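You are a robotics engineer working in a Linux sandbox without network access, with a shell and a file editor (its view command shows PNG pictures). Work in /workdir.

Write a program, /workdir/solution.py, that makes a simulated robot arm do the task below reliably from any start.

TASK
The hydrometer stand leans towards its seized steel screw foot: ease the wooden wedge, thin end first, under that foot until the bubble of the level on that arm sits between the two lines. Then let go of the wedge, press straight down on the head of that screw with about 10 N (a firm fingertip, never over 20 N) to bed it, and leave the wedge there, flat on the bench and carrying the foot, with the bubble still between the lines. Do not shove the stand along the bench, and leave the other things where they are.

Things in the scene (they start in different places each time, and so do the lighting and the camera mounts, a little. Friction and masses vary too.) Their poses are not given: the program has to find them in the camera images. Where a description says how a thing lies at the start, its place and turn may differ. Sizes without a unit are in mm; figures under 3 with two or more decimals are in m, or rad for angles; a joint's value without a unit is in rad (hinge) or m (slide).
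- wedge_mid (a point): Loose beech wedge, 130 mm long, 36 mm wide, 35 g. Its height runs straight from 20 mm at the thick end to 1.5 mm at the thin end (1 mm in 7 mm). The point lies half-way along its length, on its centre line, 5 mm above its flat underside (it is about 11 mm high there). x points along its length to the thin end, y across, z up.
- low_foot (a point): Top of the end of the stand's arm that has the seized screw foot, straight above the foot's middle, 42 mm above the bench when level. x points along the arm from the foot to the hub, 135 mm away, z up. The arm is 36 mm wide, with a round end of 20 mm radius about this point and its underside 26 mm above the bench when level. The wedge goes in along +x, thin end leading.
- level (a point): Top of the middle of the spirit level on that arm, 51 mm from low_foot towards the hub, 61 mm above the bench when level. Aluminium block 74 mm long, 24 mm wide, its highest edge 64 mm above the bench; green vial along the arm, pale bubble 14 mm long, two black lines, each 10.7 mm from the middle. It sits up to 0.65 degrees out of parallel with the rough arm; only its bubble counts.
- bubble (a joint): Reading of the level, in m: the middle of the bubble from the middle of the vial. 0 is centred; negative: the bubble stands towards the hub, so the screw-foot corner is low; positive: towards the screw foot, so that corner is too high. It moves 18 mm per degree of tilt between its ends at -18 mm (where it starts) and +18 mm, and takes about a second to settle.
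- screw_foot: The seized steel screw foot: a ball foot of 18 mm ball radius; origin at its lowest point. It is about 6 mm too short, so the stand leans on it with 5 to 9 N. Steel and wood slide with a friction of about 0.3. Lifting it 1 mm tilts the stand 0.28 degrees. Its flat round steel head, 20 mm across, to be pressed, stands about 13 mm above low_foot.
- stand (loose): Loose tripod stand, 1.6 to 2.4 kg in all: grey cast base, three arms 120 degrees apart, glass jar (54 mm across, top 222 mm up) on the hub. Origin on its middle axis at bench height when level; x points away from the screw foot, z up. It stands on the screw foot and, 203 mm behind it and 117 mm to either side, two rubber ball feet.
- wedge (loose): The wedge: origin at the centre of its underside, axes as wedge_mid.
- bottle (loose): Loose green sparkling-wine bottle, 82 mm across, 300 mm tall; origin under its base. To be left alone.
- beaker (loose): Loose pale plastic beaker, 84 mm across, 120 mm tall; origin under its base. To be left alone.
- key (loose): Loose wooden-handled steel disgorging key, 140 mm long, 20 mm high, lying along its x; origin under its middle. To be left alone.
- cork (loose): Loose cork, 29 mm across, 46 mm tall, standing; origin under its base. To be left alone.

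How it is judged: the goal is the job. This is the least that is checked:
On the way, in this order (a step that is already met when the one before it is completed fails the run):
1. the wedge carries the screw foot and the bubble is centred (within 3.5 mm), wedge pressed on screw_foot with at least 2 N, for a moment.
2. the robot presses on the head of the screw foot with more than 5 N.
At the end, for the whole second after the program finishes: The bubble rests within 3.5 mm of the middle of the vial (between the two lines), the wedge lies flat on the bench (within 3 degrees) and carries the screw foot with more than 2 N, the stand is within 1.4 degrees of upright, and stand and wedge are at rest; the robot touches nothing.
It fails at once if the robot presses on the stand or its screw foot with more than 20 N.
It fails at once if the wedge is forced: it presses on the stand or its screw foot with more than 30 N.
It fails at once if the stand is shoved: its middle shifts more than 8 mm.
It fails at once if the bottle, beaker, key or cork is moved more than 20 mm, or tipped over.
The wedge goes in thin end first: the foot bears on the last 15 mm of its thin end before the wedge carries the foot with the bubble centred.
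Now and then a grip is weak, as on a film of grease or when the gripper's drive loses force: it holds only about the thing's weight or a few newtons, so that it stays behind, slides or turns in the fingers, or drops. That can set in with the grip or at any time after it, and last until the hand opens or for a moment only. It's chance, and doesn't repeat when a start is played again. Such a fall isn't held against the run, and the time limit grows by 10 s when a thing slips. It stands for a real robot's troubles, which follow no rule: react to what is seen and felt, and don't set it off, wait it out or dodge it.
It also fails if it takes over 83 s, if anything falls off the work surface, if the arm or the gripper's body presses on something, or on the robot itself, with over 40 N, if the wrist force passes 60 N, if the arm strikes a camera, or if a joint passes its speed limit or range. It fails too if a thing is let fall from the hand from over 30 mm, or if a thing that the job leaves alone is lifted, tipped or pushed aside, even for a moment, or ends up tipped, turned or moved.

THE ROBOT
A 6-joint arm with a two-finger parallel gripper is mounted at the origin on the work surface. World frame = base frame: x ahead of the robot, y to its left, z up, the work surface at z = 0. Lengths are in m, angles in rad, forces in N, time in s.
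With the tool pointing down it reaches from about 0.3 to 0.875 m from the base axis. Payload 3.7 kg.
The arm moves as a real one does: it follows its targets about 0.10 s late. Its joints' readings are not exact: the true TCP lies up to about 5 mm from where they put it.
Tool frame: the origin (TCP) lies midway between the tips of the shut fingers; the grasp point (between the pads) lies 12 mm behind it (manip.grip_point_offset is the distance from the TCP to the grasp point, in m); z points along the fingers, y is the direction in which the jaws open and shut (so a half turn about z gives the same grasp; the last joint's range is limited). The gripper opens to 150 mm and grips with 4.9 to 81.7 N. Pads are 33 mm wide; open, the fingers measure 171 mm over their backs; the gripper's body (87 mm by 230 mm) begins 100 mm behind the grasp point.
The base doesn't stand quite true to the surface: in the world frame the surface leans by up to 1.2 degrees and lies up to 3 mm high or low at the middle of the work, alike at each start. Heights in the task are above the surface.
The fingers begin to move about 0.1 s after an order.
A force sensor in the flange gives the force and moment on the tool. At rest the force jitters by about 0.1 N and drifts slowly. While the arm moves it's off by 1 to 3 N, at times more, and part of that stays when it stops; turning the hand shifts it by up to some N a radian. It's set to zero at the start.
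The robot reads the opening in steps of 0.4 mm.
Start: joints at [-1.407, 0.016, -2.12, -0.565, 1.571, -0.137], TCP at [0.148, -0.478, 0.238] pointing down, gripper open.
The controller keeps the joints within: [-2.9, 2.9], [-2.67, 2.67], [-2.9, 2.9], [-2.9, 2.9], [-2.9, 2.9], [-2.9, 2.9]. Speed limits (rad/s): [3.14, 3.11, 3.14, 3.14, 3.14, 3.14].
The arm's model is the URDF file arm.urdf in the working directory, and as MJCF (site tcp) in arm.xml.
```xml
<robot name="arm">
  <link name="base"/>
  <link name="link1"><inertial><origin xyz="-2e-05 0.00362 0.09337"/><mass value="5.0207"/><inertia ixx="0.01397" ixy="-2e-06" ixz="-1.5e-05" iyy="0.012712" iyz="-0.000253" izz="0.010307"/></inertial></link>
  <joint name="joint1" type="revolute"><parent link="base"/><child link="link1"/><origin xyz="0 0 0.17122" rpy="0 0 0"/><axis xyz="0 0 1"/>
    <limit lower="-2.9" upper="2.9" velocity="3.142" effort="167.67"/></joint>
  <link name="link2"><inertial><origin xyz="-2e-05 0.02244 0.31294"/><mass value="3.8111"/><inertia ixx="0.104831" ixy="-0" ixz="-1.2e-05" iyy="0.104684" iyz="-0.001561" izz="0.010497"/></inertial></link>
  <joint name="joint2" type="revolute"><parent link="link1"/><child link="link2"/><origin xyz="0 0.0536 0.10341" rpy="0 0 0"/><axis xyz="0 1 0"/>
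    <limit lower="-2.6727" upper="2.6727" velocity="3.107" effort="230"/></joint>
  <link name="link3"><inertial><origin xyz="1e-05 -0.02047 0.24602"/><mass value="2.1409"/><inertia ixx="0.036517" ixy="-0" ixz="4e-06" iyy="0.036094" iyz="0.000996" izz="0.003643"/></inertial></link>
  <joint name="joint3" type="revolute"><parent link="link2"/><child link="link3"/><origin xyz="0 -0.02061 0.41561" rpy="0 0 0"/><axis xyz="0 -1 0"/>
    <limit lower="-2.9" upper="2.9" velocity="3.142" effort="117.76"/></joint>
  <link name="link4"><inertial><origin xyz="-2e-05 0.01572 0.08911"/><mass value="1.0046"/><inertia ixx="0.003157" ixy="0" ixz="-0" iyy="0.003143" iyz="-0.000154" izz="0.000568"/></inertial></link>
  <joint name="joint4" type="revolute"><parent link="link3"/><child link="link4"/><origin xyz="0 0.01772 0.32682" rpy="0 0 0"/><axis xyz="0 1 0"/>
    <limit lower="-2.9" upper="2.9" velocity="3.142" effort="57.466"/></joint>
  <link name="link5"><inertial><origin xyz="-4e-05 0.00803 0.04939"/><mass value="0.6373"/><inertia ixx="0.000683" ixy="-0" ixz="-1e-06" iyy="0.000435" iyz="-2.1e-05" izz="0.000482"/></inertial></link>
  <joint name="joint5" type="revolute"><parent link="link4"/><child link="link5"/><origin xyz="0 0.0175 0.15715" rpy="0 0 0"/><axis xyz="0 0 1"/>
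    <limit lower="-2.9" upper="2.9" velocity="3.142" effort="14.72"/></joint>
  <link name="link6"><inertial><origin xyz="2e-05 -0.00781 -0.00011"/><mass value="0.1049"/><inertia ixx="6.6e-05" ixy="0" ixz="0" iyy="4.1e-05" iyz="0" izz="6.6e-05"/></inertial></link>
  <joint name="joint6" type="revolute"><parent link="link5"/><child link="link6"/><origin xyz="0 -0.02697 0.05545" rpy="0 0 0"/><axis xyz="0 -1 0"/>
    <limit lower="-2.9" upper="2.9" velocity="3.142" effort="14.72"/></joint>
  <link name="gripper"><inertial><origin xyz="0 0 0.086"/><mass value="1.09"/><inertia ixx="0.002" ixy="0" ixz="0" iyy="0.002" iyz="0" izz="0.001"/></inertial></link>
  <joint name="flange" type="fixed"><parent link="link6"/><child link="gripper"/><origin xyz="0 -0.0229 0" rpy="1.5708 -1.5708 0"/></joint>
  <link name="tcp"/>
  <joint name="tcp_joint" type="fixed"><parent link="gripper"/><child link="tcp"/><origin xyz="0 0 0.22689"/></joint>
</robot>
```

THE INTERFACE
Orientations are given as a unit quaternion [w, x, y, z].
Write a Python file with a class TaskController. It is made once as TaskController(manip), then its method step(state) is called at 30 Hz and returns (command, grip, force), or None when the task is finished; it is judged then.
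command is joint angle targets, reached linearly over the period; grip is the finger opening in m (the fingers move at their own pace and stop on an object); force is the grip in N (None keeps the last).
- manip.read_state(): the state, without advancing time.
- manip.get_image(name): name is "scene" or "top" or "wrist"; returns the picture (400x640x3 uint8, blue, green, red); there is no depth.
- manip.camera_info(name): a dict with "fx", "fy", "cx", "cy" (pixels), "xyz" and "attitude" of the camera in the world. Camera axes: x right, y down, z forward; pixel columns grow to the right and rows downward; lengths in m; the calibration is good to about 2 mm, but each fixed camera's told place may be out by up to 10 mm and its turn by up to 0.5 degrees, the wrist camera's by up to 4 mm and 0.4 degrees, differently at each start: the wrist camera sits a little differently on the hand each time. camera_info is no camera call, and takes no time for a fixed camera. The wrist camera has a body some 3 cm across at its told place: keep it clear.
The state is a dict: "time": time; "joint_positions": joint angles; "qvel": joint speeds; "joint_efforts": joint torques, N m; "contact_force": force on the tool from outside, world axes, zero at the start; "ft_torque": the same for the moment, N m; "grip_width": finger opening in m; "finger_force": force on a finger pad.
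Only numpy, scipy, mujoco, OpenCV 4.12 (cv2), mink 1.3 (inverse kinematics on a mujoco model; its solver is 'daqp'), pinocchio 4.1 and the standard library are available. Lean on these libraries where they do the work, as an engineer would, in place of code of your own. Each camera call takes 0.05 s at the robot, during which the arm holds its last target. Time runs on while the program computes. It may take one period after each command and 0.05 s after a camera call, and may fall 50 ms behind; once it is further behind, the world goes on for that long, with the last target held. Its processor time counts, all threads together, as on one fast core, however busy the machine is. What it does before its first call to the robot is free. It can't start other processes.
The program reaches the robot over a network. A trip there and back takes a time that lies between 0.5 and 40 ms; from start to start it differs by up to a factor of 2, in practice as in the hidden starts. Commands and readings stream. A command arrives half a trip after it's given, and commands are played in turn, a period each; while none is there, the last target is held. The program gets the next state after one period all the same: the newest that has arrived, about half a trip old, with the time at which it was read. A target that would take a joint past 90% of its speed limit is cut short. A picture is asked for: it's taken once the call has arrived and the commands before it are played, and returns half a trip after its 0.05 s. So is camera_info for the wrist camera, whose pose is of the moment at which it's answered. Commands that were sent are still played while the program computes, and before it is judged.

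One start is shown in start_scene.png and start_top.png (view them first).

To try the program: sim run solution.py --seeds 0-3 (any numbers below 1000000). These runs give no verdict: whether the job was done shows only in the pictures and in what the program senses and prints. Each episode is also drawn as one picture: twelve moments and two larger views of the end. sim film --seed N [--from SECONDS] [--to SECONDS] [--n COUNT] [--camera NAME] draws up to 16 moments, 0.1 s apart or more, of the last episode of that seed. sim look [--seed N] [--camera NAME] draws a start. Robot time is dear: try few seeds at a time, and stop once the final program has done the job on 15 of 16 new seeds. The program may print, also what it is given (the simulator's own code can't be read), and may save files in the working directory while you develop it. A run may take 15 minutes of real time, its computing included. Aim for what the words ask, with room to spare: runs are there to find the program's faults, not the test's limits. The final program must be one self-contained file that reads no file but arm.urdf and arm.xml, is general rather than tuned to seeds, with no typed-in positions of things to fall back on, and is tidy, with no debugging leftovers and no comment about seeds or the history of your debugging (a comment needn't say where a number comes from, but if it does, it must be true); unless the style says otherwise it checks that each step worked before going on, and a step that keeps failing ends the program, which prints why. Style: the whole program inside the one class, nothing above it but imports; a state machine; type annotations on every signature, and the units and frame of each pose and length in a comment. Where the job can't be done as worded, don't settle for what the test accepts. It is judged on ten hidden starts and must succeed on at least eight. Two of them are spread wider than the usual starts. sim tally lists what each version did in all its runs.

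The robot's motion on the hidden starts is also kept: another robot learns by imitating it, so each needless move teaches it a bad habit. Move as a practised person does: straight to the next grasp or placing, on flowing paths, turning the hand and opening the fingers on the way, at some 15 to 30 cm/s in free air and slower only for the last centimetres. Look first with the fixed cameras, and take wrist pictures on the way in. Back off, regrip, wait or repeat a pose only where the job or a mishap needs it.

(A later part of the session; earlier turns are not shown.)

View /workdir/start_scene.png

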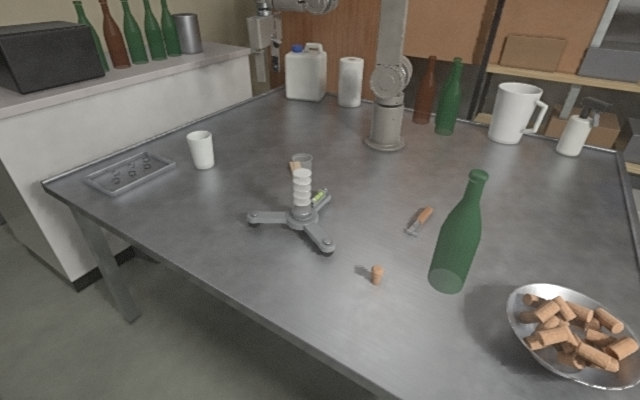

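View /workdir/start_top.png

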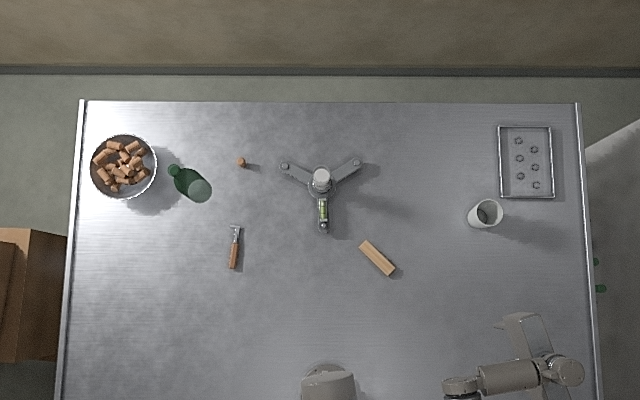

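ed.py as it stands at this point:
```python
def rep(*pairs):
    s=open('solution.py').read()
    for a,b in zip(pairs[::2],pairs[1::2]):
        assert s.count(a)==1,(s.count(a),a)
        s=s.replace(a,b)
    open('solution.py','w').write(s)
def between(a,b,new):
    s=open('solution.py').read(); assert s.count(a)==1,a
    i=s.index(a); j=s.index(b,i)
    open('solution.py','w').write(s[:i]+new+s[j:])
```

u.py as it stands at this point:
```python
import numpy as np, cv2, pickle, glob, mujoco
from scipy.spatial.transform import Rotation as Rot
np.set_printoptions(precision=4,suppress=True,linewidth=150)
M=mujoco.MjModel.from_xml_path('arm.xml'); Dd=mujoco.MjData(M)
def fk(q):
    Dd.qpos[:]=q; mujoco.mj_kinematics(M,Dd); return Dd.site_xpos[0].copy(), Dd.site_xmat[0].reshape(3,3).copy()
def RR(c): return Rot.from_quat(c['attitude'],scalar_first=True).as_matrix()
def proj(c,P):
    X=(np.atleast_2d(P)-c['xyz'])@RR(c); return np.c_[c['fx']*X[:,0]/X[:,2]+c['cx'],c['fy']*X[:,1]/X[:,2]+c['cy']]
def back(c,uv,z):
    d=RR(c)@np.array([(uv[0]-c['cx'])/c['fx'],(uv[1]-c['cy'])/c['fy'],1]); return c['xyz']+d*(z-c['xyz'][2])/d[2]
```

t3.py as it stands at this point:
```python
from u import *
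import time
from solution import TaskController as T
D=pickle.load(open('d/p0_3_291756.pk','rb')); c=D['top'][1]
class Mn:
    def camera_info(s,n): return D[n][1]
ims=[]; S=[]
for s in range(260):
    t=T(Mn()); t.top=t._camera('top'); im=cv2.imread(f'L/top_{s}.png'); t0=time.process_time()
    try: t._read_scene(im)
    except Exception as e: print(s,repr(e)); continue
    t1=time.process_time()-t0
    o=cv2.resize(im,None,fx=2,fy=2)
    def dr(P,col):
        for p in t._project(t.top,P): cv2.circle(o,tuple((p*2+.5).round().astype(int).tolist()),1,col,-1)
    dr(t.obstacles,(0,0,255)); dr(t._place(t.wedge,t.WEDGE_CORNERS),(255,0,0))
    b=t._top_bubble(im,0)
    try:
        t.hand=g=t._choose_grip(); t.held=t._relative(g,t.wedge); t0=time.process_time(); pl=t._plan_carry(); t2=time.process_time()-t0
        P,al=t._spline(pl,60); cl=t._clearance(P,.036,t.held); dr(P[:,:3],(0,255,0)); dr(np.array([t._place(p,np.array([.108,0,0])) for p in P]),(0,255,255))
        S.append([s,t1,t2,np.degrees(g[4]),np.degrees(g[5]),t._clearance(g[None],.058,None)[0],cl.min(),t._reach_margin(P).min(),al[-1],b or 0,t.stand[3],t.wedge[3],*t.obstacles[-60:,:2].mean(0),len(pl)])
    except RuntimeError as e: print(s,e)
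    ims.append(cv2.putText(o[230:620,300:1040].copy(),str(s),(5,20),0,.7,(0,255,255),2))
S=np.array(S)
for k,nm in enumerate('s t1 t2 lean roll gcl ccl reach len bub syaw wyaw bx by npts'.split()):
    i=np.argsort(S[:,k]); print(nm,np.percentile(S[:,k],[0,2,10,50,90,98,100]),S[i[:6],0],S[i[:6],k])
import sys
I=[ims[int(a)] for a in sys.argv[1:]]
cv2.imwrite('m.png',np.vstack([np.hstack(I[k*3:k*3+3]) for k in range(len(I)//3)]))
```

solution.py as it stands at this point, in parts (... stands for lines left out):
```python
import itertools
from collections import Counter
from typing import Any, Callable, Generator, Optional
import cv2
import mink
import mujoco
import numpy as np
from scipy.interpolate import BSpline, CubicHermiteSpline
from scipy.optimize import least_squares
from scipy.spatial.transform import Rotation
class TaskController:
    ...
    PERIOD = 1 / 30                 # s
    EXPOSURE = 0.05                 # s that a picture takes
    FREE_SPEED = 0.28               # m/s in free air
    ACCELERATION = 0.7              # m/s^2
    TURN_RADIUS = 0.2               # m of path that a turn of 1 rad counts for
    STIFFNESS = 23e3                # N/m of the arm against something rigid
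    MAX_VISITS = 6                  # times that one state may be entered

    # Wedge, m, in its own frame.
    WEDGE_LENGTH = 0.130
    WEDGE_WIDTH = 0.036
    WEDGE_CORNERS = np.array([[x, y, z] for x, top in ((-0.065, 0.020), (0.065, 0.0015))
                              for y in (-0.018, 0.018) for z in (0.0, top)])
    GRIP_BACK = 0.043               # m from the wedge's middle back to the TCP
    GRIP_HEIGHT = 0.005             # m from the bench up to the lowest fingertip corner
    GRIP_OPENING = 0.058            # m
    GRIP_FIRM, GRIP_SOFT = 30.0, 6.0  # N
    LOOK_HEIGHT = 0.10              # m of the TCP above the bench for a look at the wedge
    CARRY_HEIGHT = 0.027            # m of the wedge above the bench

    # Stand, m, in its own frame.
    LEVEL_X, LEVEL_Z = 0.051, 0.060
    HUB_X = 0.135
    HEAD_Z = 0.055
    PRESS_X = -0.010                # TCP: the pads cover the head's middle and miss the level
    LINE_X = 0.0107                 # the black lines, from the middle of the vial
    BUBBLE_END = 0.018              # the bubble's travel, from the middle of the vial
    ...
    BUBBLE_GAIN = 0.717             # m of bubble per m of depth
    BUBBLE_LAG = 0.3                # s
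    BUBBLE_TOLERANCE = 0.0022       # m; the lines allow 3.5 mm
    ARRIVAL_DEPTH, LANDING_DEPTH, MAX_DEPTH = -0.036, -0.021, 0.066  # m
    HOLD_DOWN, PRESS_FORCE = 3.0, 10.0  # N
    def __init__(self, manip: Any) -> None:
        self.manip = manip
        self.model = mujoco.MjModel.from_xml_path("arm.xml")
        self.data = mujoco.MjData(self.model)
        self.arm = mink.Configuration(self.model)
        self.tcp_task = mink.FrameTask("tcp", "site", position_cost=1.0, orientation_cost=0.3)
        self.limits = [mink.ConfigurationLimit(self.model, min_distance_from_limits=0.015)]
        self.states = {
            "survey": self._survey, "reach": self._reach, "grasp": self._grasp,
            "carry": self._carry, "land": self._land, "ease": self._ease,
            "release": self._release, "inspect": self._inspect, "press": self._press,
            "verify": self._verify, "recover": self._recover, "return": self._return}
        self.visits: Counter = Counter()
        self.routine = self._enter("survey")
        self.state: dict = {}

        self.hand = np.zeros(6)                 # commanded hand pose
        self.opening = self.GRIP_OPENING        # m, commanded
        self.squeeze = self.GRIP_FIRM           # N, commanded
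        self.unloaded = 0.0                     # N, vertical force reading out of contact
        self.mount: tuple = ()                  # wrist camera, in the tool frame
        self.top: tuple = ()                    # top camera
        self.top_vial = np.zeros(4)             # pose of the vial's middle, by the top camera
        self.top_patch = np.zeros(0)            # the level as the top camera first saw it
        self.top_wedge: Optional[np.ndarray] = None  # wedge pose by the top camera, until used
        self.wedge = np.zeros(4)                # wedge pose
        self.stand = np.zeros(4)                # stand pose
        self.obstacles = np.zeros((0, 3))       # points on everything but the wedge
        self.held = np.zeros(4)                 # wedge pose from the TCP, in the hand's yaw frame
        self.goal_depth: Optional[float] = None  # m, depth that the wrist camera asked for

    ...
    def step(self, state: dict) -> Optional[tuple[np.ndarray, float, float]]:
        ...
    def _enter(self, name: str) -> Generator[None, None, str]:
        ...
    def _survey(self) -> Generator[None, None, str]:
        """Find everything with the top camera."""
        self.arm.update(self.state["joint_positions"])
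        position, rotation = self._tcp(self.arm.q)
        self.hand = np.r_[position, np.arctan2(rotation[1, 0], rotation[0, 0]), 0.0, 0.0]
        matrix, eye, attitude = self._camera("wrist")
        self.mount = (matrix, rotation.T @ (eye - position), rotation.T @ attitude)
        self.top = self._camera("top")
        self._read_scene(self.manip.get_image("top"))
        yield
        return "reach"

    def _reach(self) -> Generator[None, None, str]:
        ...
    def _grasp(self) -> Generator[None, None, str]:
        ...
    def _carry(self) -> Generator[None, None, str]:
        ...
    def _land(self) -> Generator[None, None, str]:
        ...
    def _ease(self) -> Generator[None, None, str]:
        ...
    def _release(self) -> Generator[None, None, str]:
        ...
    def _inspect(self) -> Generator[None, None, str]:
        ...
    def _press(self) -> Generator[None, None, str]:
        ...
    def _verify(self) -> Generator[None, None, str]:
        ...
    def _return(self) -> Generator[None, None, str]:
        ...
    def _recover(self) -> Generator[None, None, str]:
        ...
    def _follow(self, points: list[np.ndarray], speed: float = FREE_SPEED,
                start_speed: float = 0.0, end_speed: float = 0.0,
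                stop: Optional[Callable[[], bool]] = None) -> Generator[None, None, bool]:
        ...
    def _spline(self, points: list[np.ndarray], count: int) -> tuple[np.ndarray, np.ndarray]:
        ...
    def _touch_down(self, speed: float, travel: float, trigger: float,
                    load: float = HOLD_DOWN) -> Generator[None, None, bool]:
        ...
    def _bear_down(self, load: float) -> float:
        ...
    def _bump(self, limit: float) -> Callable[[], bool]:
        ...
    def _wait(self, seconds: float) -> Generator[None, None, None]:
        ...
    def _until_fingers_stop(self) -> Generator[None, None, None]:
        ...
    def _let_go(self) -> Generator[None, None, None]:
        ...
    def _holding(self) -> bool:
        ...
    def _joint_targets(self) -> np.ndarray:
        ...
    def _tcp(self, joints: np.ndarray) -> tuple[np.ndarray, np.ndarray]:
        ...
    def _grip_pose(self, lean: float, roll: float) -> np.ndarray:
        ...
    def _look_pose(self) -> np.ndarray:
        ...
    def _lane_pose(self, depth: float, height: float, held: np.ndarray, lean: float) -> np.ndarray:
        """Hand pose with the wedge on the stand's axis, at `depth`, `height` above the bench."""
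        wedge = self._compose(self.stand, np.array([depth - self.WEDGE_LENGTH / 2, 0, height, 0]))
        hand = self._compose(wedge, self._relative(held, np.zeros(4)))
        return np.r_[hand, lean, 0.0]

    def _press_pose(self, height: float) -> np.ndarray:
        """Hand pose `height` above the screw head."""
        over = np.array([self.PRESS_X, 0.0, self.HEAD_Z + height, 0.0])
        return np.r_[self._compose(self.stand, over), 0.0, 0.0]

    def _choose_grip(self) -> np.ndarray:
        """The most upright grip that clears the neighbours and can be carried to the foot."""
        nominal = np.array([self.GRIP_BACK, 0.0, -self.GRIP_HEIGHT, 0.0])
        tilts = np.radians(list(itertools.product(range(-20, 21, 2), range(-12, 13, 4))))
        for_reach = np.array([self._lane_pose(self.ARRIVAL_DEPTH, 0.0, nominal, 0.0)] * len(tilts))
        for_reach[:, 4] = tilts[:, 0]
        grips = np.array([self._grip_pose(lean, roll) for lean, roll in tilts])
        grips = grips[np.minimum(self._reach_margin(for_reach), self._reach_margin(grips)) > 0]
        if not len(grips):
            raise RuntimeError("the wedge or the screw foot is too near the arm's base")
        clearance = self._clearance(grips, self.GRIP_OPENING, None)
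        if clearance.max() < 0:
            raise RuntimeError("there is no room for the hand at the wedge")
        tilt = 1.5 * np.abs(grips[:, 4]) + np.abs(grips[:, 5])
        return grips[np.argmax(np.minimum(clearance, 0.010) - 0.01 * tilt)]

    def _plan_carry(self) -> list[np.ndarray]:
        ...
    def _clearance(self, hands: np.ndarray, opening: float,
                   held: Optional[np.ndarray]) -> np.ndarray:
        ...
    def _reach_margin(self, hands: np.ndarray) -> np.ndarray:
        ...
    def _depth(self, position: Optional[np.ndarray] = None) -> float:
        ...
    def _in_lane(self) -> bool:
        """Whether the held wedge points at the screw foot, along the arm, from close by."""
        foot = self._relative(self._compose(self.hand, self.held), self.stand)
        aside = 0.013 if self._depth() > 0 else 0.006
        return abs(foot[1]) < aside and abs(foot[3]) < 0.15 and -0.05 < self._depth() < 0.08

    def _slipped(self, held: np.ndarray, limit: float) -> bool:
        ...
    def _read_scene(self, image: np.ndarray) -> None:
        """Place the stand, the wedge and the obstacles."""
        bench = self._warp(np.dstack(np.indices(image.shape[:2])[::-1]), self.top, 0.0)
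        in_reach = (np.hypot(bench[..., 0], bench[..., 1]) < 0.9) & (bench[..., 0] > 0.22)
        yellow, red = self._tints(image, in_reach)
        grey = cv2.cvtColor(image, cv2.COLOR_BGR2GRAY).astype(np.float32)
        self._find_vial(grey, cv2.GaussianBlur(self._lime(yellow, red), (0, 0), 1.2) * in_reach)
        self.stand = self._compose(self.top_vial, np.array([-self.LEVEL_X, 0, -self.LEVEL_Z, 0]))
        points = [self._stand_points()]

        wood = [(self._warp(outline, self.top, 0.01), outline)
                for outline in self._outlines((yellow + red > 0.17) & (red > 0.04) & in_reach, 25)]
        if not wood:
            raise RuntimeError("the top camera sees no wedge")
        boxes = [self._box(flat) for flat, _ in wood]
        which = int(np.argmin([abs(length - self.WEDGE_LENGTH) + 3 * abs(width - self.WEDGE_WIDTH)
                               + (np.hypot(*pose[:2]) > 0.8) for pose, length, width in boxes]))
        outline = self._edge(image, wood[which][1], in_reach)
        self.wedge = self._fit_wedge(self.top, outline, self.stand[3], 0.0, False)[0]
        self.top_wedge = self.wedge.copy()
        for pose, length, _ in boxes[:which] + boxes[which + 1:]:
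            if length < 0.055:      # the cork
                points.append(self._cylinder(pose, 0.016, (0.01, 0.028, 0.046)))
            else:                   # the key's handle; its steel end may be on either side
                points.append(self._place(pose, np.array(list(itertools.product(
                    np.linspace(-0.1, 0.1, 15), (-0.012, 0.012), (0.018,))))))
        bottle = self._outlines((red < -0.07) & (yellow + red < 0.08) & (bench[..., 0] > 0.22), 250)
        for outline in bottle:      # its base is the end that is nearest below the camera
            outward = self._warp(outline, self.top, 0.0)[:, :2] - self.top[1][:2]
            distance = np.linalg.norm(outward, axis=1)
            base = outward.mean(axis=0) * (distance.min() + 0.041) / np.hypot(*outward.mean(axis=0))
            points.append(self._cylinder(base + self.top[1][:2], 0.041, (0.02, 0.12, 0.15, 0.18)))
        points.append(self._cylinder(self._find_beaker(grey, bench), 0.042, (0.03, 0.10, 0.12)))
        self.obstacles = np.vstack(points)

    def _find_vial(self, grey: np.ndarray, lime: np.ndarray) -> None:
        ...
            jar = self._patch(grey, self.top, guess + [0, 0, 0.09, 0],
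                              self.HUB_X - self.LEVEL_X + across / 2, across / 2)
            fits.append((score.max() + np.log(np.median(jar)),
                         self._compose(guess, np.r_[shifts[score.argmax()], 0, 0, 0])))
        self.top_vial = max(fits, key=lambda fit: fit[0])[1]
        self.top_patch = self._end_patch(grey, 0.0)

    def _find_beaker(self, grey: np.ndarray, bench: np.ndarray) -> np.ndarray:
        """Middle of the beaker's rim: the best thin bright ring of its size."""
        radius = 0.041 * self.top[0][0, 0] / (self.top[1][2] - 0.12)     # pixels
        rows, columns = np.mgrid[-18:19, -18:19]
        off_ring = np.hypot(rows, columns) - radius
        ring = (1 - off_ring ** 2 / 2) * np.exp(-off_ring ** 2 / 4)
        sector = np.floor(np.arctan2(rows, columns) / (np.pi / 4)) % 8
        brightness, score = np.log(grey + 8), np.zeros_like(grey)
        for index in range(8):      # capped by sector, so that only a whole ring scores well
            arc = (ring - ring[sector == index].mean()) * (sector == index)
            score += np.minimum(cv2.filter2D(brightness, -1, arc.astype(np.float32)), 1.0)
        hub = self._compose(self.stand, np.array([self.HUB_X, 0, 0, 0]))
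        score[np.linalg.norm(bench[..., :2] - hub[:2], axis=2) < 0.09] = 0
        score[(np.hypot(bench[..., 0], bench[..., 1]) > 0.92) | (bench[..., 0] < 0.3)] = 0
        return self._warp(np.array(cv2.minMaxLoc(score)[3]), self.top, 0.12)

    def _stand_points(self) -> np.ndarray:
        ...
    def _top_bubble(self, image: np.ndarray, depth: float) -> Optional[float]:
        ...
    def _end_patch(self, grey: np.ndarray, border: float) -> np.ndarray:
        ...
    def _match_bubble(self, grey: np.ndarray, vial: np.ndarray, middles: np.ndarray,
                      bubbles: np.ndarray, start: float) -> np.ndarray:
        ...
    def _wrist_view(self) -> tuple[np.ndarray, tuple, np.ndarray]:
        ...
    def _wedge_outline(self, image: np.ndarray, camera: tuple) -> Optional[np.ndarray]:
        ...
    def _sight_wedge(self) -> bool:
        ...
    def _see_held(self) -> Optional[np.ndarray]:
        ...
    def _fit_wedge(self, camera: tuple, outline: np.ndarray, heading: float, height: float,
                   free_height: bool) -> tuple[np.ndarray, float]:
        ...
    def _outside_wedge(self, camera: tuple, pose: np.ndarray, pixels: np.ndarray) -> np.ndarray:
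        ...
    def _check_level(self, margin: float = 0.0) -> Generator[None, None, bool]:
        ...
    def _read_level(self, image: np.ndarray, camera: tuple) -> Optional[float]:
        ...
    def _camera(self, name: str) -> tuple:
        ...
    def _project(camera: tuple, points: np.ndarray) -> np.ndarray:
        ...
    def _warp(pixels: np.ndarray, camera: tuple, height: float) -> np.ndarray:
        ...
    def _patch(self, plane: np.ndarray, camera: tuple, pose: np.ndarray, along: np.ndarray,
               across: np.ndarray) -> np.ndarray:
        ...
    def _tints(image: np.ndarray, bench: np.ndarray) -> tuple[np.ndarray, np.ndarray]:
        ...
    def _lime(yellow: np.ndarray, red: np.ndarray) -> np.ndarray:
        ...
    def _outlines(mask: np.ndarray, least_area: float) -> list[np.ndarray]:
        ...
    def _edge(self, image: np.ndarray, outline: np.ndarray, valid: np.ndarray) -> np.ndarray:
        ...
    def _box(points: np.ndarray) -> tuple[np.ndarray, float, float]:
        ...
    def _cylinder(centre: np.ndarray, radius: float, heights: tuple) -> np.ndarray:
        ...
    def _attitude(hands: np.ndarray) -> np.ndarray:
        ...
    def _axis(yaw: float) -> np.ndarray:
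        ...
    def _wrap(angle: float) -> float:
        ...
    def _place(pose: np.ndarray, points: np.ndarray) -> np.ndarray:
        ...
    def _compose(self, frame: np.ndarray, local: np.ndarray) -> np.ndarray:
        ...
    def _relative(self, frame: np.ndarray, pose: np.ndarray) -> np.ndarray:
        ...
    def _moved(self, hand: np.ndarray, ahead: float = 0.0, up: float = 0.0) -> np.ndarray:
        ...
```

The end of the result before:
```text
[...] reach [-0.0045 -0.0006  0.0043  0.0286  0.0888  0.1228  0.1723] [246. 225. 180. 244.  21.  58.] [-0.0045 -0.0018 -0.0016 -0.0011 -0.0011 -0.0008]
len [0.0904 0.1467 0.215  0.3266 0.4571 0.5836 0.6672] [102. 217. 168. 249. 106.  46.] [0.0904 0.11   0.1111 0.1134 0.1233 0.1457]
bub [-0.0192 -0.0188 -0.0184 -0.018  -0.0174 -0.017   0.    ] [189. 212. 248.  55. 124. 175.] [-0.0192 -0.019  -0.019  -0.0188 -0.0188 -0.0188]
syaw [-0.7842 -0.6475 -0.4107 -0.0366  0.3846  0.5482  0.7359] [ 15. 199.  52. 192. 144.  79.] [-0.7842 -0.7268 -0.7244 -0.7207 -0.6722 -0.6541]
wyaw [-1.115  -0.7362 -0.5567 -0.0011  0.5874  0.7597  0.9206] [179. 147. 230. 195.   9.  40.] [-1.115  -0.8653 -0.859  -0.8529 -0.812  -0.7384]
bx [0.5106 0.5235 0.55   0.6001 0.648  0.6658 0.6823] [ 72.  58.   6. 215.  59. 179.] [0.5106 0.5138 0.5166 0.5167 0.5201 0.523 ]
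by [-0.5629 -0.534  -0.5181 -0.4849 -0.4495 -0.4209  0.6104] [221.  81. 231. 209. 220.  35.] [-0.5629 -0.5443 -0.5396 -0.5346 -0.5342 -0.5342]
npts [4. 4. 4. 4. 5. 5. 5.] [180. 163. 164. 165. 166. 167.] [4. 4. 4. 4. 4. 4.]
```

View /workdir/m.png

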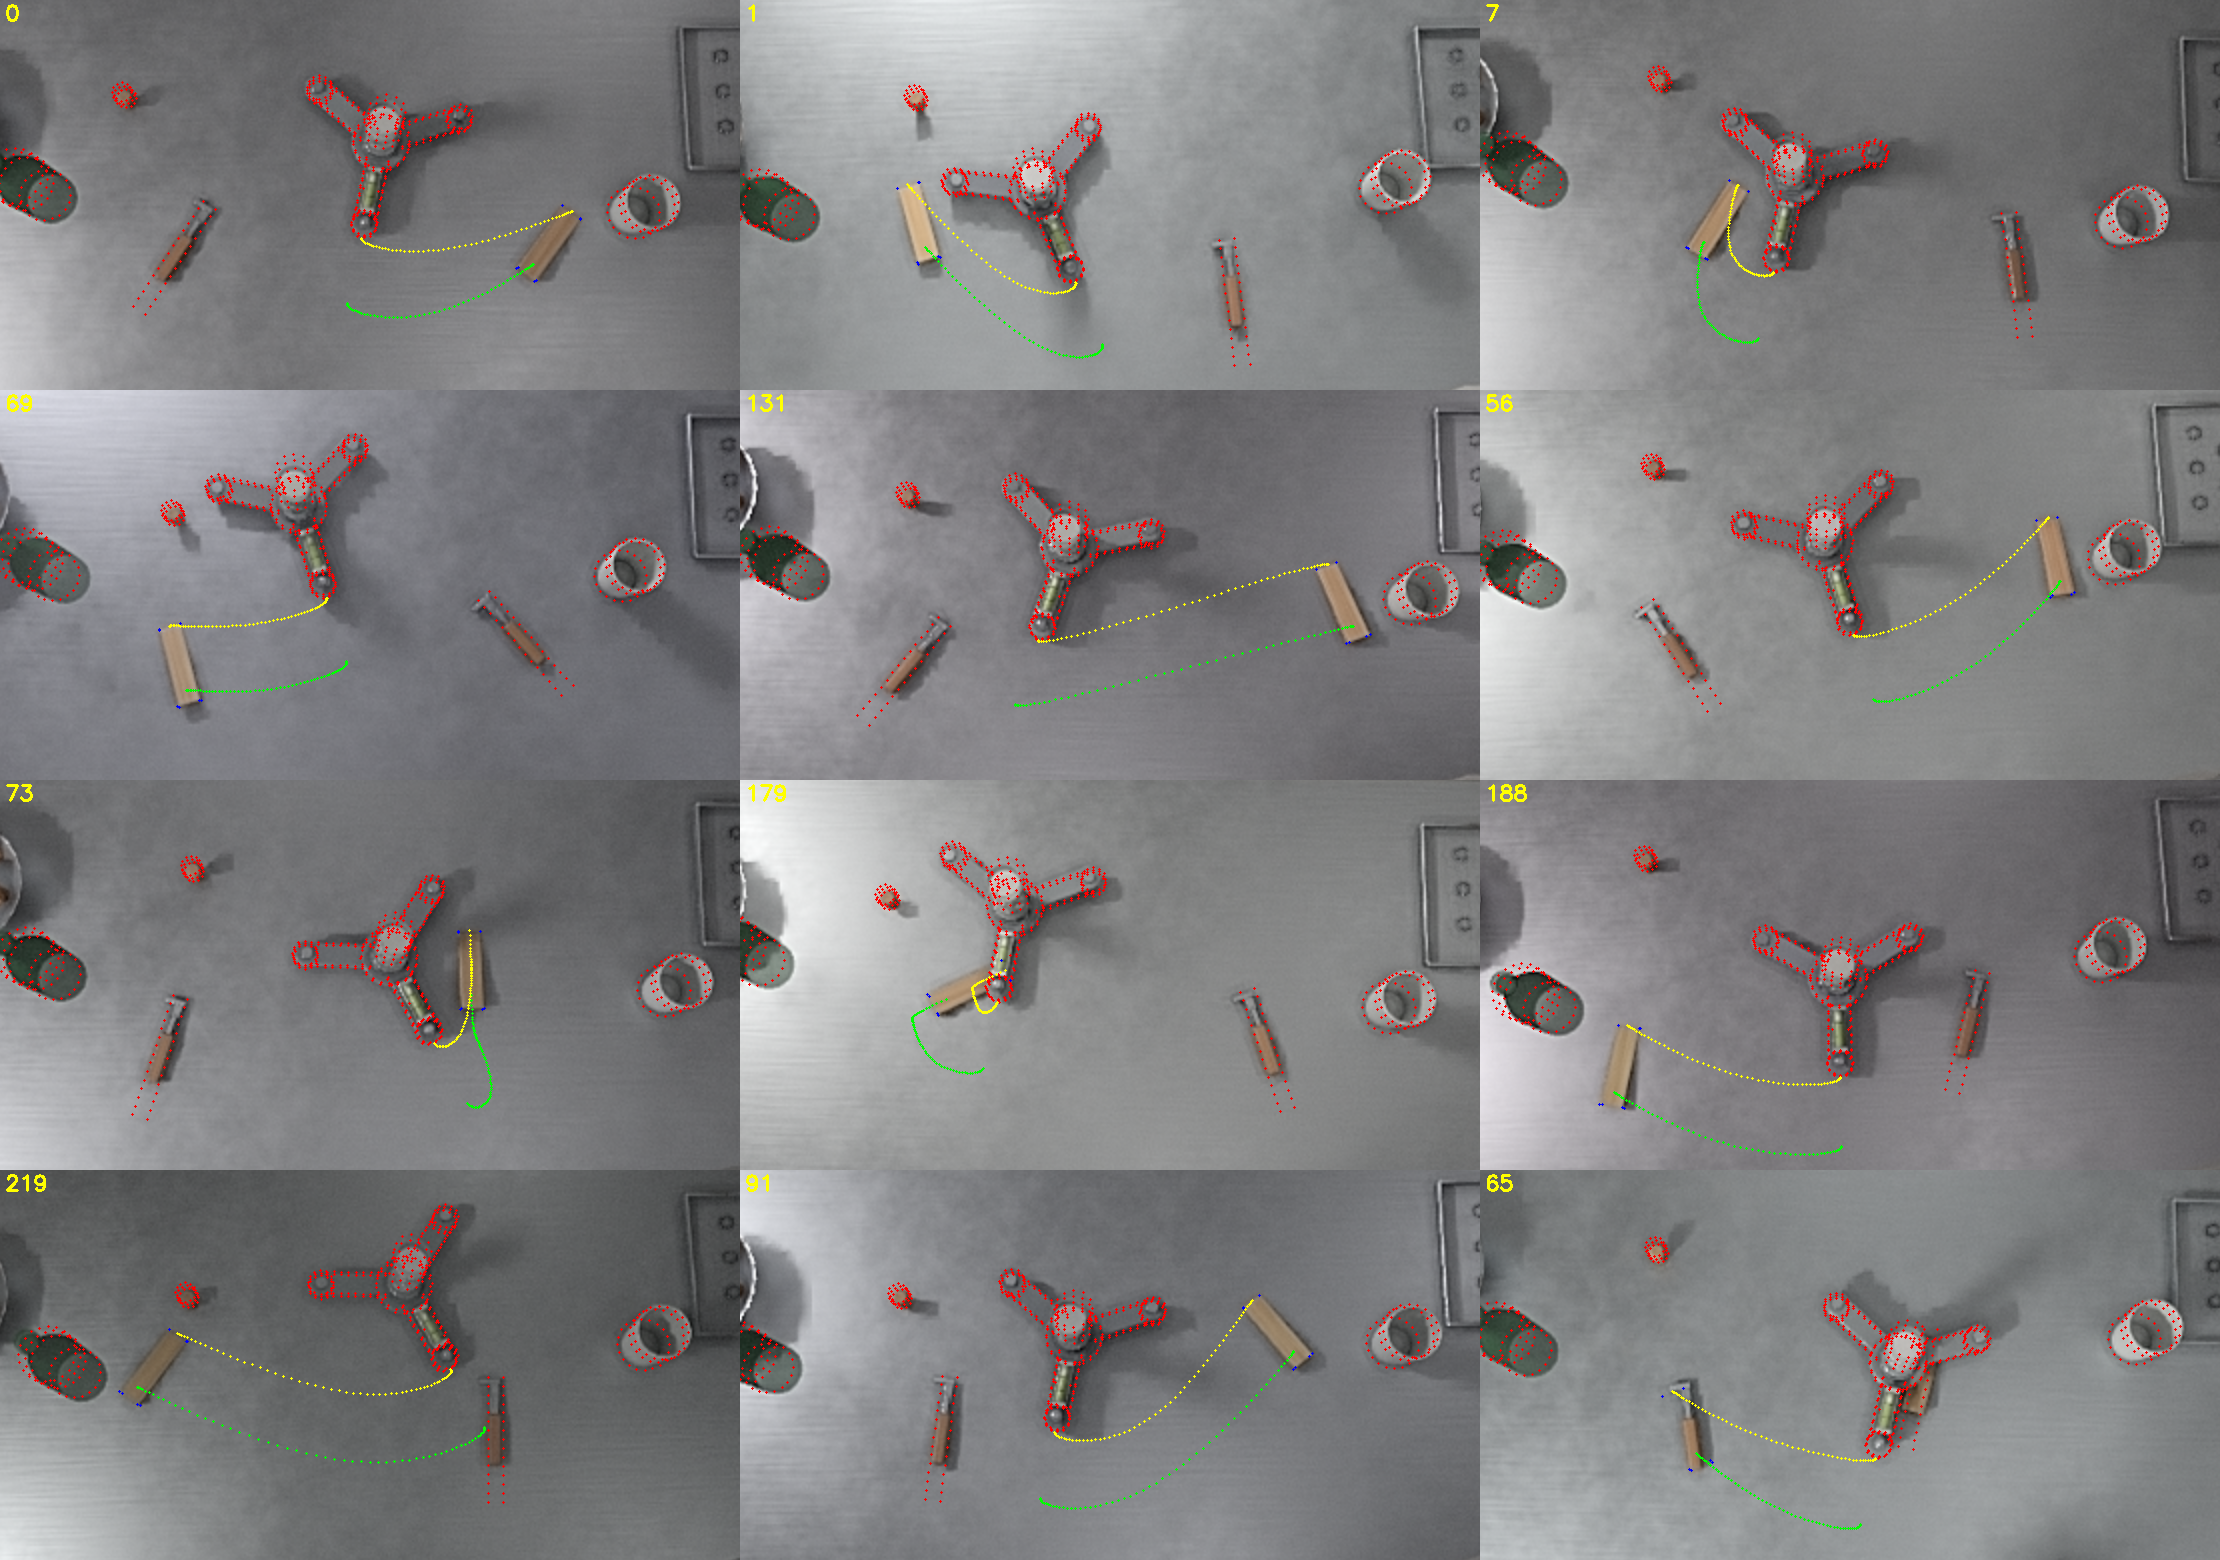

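```bash
cd /workdir; cat > e2.py <<'E'
from ed import *
rep('''        points.append(self._cylinder(self._find_beaker(grey, bench), 0.042, (0.03, 0.10, 0.12)))
''','''        colourless = cv2.blur(np.abs(red), (21, 21)) < 0.04
        beaker = self._find_beaker(grey, bench, in_reach & colourless)
        points.append(self._cylinder(beaker, 0.042, (0.03, 0.10, 0.12)))
''',
'bench: np.ndarray) -> np.ndarray:\n        """Middle of the beaker','bench: np.ndarray, valid: np.ndarray) -> np.ndarray:\n        """Middle of the beaker',
'''        score[np.linalg.norm(bench[..., :2] - hub[:2], axis=2) < 0.09] = 0
        score[(np.hypot(bench[..., 0], bench[..., 1]) > 0.92) | (bench[..., 0] < 0.3)] = 0
''','''        score[(np.linalg.norm(bench[..., :2] - hub[:2], axis=2) < 0.09) | ~valid] = 0
''',
'bench[..., 1]) < 0.9) &','bench[..., 1]) < 0.95) &',
'''        self.obstacles = np.zeros((0, 3)) ''','''        self.lane_turn = 0.0                    # rad from the stand's x to the wedge's way in
        self.obstacles = np.zeros((0, 3)) ''',
'''        self._read_scene(self.manip.get_image("top"))
''','''        self._read_scene(self.manip.get_image("top"))
        self._choose_lane()
''',
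'''        """Hand pose with the wedge on the stand's axis, at `depth`, `height` above the bench."""
        wedge = self._compose(self.stand, np.array([depth - self.WEDGE_LENGTH / 2, 0, height, 0]))
''','''        """Hand pose with the wedge on its way in, at `depth` and `height` above the bench."""
        lane = self.stand + [0, 0, 0, self.lane_turn]
        wedge = self._compose(lane, np.array([depth - self.WEDGE_LENGTH / 2, 0, height, 0]))
''',
'''    def _choose_grip(self) -> np.ndarray:
        """The most upright grip that clears the neighbours and can be carried to the foot."""
        nominal = np.array([self.GRIP_BACK, 0.0, -self.GRIP_HEIGHT, 0.0])
''','''    def _choose_lane(self) -> None:
        """Go in along the stand's arm, or as near to that as a thing lying there allows."""
        for self.lane_turn in np.radians(sorted(range(-35, 36, 5), key=abs)):
            hands = np.array([self._lane_pose(depth, 0.0, self.NOMINAL_HOLD, 0.0)
                              for depth in np.linspace(self.ARRIVAL_DEPTH, 0.05, 6)])
            if self._clearance(hands, self.GRIP_OPENING, None).min() > 0.008:
                return
        raise RuntimeError("the way to the screw foot is blocked")

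    def _choose_grip(self) -> np.ndarray:
        """The most upright grip that clears the neighbours and can be carried to the foot."""
''',
'''        for_reach = np.array([self._lane_pose(self.ARRIVAL_DEPTH, 0.0, nominal, 0.0)] * len(tilts))
''','''        arrival = self._lane_pose(self.ARRIVAL_DEPTH, 0.0, self.NOMINAL_HOLD, 0.0)
        for_reach = np.array([arrival] * len(tilts))
''',
'''    GRIP_OPENING = 0.058 ''','''    NOMINAL_HOLD = np.array([GRIP_BACK, 0.0, -GRIP_HEIGHT, 0.0])    # like self.held
    GRIP_OPENING = 0.058 ''',
'''        return abs(foot[1]) < aside and abs(foot[3]) < 0.15 and -0.05 < self._depth() < 0.08''',
'''        aligned = abs(foot[3] + self.lane_turn) < 0.15
        return aligned and abs(foot[1]) < aside and -0.05 < self._depth() < 0.08''')
E
python3 e2.py; sed -i 's/t._read_scene(im)$/t._read_scene(im); t._choose_lane()/; s/len(pl)\])/-abs(t.lane_turn)])/' t3.py; OMP_NUM_THREADS=1 python3 t3.py 0 1 7 | tail -13
cat > t4.py <<'E'
from u import *
import time
from solution import TaskController as T
for f in ['d/p1_291756.pk','d/p1_269101.pk']:
    log,pics=pickle.load(open(f,'rb'))
    class Mn:
        def camera_info(s,n): return s.c
    m=Mn(); t=T(m); m.c=pics[0][2]; t.top=t._camera('top'); t._read_scene(pics[0][1]); print('top',t.wedge,t.stand)
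    for k in (1,2,3):
        m.c=pics[k][2]; cam=t._camera(''); t0=time.process_time(); o=t._wedge_outline(pics[k][1],cam); t1=time.process_time()
        print(t._fit_wedge(cam,o,t.wedge[3],0,True),time.process_time()-t1,t1-t0,t._fit_wedge(cam,o,t.wedge[3]+np.pi,0,True))
    w=t._fit_wedge(cam,o,t.wedge[3],0,True)[0]; t.stand[:3]+=(w-t.wedge)[:3]; print(t.stand)
    m.c=pics[-2][2]; t0=time.process_time(); print(t._read_level(pics[-2][1],t._camera('')),t.stand,time.process_time()-t0)
    print([t._top_bubble(p[1],0) for p in pics if p[0]=='top'])
E
OMP_NUM_THREADS=1 python3 t4.py
```

```text
t2 [0.012  0.0127 0.0135 0.0202 0.0434 0.0518 0.0564] [ 38.  48. 253.  37.  35.  43.] [0.012  0.0124 0.0124 0.0126 0.0126 0.0127]
lean [-8.  0.  0.  0.  6. 10. 20.] [207.  83.   0. 259.  38.  39.] [-8. -2.  0.  0.  0.  0.]
roll [-12.    -8.     0.     0.     0.     7.36  12.  ] [ 56. 131. 173. 166.  72. 234.] [-12. -12.  -8.  -8.  -8.  -8.]
gcl [0.0026 0.011  0.0216 0.0991 1.     1.     1.    ] [219.  56. 207.  83. 258.  72.] [0.0026 0.0087 0.0092 0.0105 0.0109 0.0109]
ccl [-0.0036 -0.0009  0.001   0.0011  0.0016  0.0017  0.0017] [148. 222. 179. 145. 131. 221.] [-0.0036 -0.0028 -0.0024 -0.0022 -0.0016 -0.0009]
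reach [-0.0045  0.0004  0.0043  0.0292  0.0889  0.1228  0.2224] [246. 225. 180. 244.  58. 234.] [-0.0045 -0.0018 -0.0016 -0.0011 -0.0008  0.0004]
len [0.0904 0.1466 0.215  0.3259 0.4565 0.5448 0.6672] [102. 217. 168. 249. 106.  46.] [0.0904 0.11   0.1111 0.1134 0.1232 0.1457]
bub [-0.0192 -0.0188 -0.0184 -0.018  -0.0174 -0.017   0.    ] [189. 212. 248.  55. 124. 175.] [-0.0192 -0.019  -0.019  -0.0188 -0.0188 -0.0188]
syaw [-0.7842 -0.6482 -0.4119 -0.0351  0.3774  0.5486  0.7359] [ 15. 199.  52. 192. 144.  79.] [-0.7842 -0.7268 -0.7244 -0.7207 -0.6722 -0.6541]
wyaw [-1.115  -0.7365 -0.5571 -0.0026  0.5875  0.7604  0.9206] [179. 147. 230. 195.   9.  40.] [-1.115  -0.8653 -0.859  -0.8529 -0.812  -0.7384]
bx [0.5106 0.5235 0.5498 0.6001 0.6498 0.6659 0.6823] [ 72.  58.   6. 215.  59. 179.] [0.5106 0.5138 0.5166 0.5167 0.5201 0.523 ]
by [-0.5984 -0.5649 -0.5206 -0.4868 -0.4539 -0.4351 -0.4205] [  3. 210.  64. 208.  95.   5.] [-0.5984 -0.5897 -0.5843 -0.5753 -0.5731 -0.5653]
npts [-0.4363  0.     -0.      0.      0.     -0.      0.    ] [219.  21.  31. 249. 250. 251.] [-0.4363 -0.2618 -0.0873 -0.     -0.     -0.    ]
top [ 0.5029 -0.3327  0.     -0.6695] [ 0.5337 -0.0328  0.     -0.2204]
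(array([ 0.4933, -0.3296, -0.0073, -0.6647]), 0.14467495705471833) 0.0036196490000000026 0.003288158999999957 (array([ 0.4914, -0.3282, -0.0012,  2.4725]), 0.40652457428153355)
(array([ 0.4927, -0.3307, -0.0051, -0.6657]), 0.1735160931114308) 0.0037273790000000306 0.003447818999999963 (array([ 0.4902, -0.3288,  0.0014,  2.4711]), 0.5525742691270423)
(array([ 0.4925, -0.3312, -0.0042, -0.6658]), 0.2839223513107356) 0.004179498999999975 0.0042808760000000445 (array([ 0.4894, -0.3289,  0.0028,  2.4709]), 0.8264617441219997)
[ 0.5232 -0.0312 -0.0042 -0.2204]
-0.017699999999999716 [ 0.5221 -0.0349 -0.0042 -0.2025] 0.005060307999999902
[-0.01779999999999978, -0.017399999999999784, -0.017399999999999784]
top [0.536  0.2955 0.     0.2809] [0.4519 0.0467 0.     0.3723]
(array([ 0.5367,  0.2785, -0.009 ,  0.2797]), 0.15585830657849442) 0.004596138999999999 0.003734177999999977 (array([ 0.5343,  0.2778, -0.0045, -2.8589]), 0.28099358490988635)
(array([ 0.5374,  0.2781, -0.0072,  0.2805]), 0.10744331001708929) 0.0042396890000000464 0.0032570389999999616 (array([ 0.5341,  0.2772, -0.0025, -2.8542]), 0.5040260283299318)
(array([ 0.5376,  0.2777, -0.007 ,  0.281 ]), 0.20708284800446108) 0.004893327999999975 0.0034039890000000517 (array([ 0.5335,  0.2767, -0.002 , -2.8528]), 0.7172637844201972)
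[ 0.4535  0.029  -0.007   0.3723]
-0.017899999999999718 [ 0.4544  0.0299 -0.007   0.366 ] 0.00481032800000003
[-0.01799999999999978, -0.017599999999999782, -0.017599999999999782]
```

```bash
cd /workdir; cat > e3.py <<'E'
from ed import *
rep('''            score += np.minimum(cv2.filter2D(brightness, -1, arc.astype(np.float32)), 1.0)
''','''            score += np.minimum(cv2.filter2D(brightness, -1, arc.astype(np.float32)), 1.5)
''','GRIP_HEIGHT = 0.005 ','GRIP_HEIGHT = 0.006 ')
E
python3 e3.py; OMP_NUM_THREADS=1 python3 t3.py 0 1 7 | grep -E '^b[xy]'
cat > devtail.py <<'E'


import pickle, time as _t
Base = TaskController
class TaskController(Base):
    def __init__(s, m):
        s.L=[]; s.P=[]; s.name=''; s.out=[]
        class W:
            def __getattr__(w,k): return getattr(m,k)
            def get_image(w,n):
                im=m.get_image(n); s.P.append(dict(n=n,im=im,t=m.read_state()['time'],state=s.name,hand=s.hand.copy())); return im
        super().__init__(W())
    def _enter(s,n):
        s.name=n
        if n!='survey': s.out.append(f"{n}@{s.state['time']:.1f}")
        if n in('ease','carry'): print(n,'hand',np.round(s.hand,4),'held',np.round(s.held,4),'wz',round(s.wedge[2],4))
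        return super()._enter(n)
    def _wrist_view(s):
        r=super()._wrist_view(); s.P[-1].update(cam=r[1],tcp=r[2],wedge=s.wedge.copy(),stand=s.stand.copy()); return r
    def _top_bubble(s,im,*a):
        b=super()._top_bubble(im,*a); d=s._depth(s._tcp(s.state['joint_positions'])[0]); s.P[-1].update(b=b,depth=d); s.out.append(f"({d*1e3:.0f}:{'-' if b is None else round(b*1e3,1)})"); return b
    def _see_held(s):
        h=super()._see_held(); s.out.append('H'+('None' if h is None else f'{(h[0]-s.held[0])*1e3:.1f}')); return h
    def _read_level(s,im,c):
        old=s.stand.copy(); b=super()._read_level(im,c); s.P[-1].update(b=b)
        f=s._relative(s.wedge,s.stand); print('level',None if b is None else round(b*1e3,2),'stand fix',np.round(s._relative(old,s.stand)*1e3,1),'depth',round(65-f[0]*1e3,1),'aside',round(f[1]*1e3,1)); return b
    def step(s,st):
        try: r=super().step(st)
        except Exception:
            import traceback; traceback.print_exc(); print(traceback.format_exc()); r=None
        s.L.append((s.name,np.r_[st['time'],s.hand,s._tcp(st['joint_positions'])[0],st['contact_force'],st['grip_width'],st['finger_force'],s.unloaded,st['joint_positions']]))
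        if r is None:
            print(' '.join(s.out))
            for nm in ('grasp','carry','land','ease','press'):
                A=np.array([l for n,l in s.L if n==nm])
                if len(A): print(nm,'Fz',np.round([(A[:,12]-A[-1,15]).min(),(A[:,12]-A[-1,15]).max()],1),'dFxy',round(np.linalg.norm(A[:,10:12]-A[0,10:12],axis=1).max(),1),end='; ')
            k=int(s.top[1][0]*1e6); print('id',k)
            pickle.dump(dict(L=s.L,P=s.P,top=s.top,top_vial=s.top_vial,mount=s.mount),open(f'd/r_{k}.pk','wb'))
        return r
E
cat > dev.sh <<'E'
cat solution.py devtail.py > dev.py; sim run dev.py --seeds $1
E
sh dev.sh 0-1
```

```text
bx [0.5106 0.5235 0.5498 0.5975 0.6481 0.6659 0.6823] [ 72.  58.   6. 215.  59. 179.] [0.5106 0.5138 0.5166 0.5167 0.5201 0.523 ]
by [-0.5956 -0.5388 -0.5193 -0.4862 -0.4542 -0.4351 -0.4205] [  3. 210.   5.  64.  81. 231.] [-0.5956 -0.593  -0.5897 -0.5843 -0.5443 -0.5396]
seed 0: ran (13.89 s, 0.1 s of it while the program computed)
  peaks (forces smoothed over 0.04 s; joint_speed as a share of its limit): {'wrist_N': 6.25, 'joint_speed': 0.19}
  printed:
    carry hand [ 0.4588 -0.304   0.0008 -0.6654  0.      0.    ] held [ 0.0434 -0.0014 -0.0067  0.0081] wz -0.0052
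    The wedge is not in the fingers as it should be: taking it again.
    The wedge is not in the fingers as it should be: taking it again.
    The wedge is not in the fingers as it should be: taking it again.
    The wedge is not in the fingers as it should be: taking it again.
    The wedge is not in the fingers as it should be: taking it again.
    The wedge is not in the fingers as it should be: taking it again.
    Stopped: no success after 6 tries at 'grasp'.
    reach@0.2 grasp@2.1 H43.4 carry@3.5 land@5.5 HNone recover@7.0 grasp@7.4 HNone recover@8.0 grasp@8.4 HNone recover@9.0 grasp@9.4 HNone recover@10.1 grasp@10.5 HNone recover@11.1 grasp@11.5 HNone recover@12.1 grasp@12.5
    grasp Fz [-1.2  1.4] dFxy 3.1; carry Fz [-1.8  1.4] dFxy 3.9; land Fz [-1.   6.7] dFxy 2.0; id 291756
seed 1: ran (12.19 s, 0.09 s of it while the program computed)
  peaks (forces smoothed over 0.04 s; joint_speed as a share of its limit): {'wrist_N': 3.86, 'joint_speed': 0.23}
  printed:
    The wedge is not in the fingers as it should be: taking it again.
    The wedge is not in the fingers as it should be: taking it again.
    The wedge is not in the fingers as it should be: taking it again.
    The wedge is not in the fingers as it should be: taking it again.
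    The wedge is not in the fingers as it should be: taking it again.
    The wedge is not in the fingers as it should be: taking it again.
    Stopped: no success after 6 tries at 'grasp'.
    reach@0.2 grasp@3.9 HNone recover@5.3 grasp@5.7 HNone recover@6.3 grasp@6.7 HNone recover@7.3 grasp@7.8 HNone recover@8.4 grasp@8.8 HNone recover@9.4 grasp@9.8 HNone recover@10.4 grasp@10.8
    grasp Fz [-1.1  2.8] dFxy 2.3; id 269101
seed 0 drawn, picture: /workdir/pics/film_8_0.png
seed 1 drawn, picture: /workdir/pics/film_8_1.png
2 run
```

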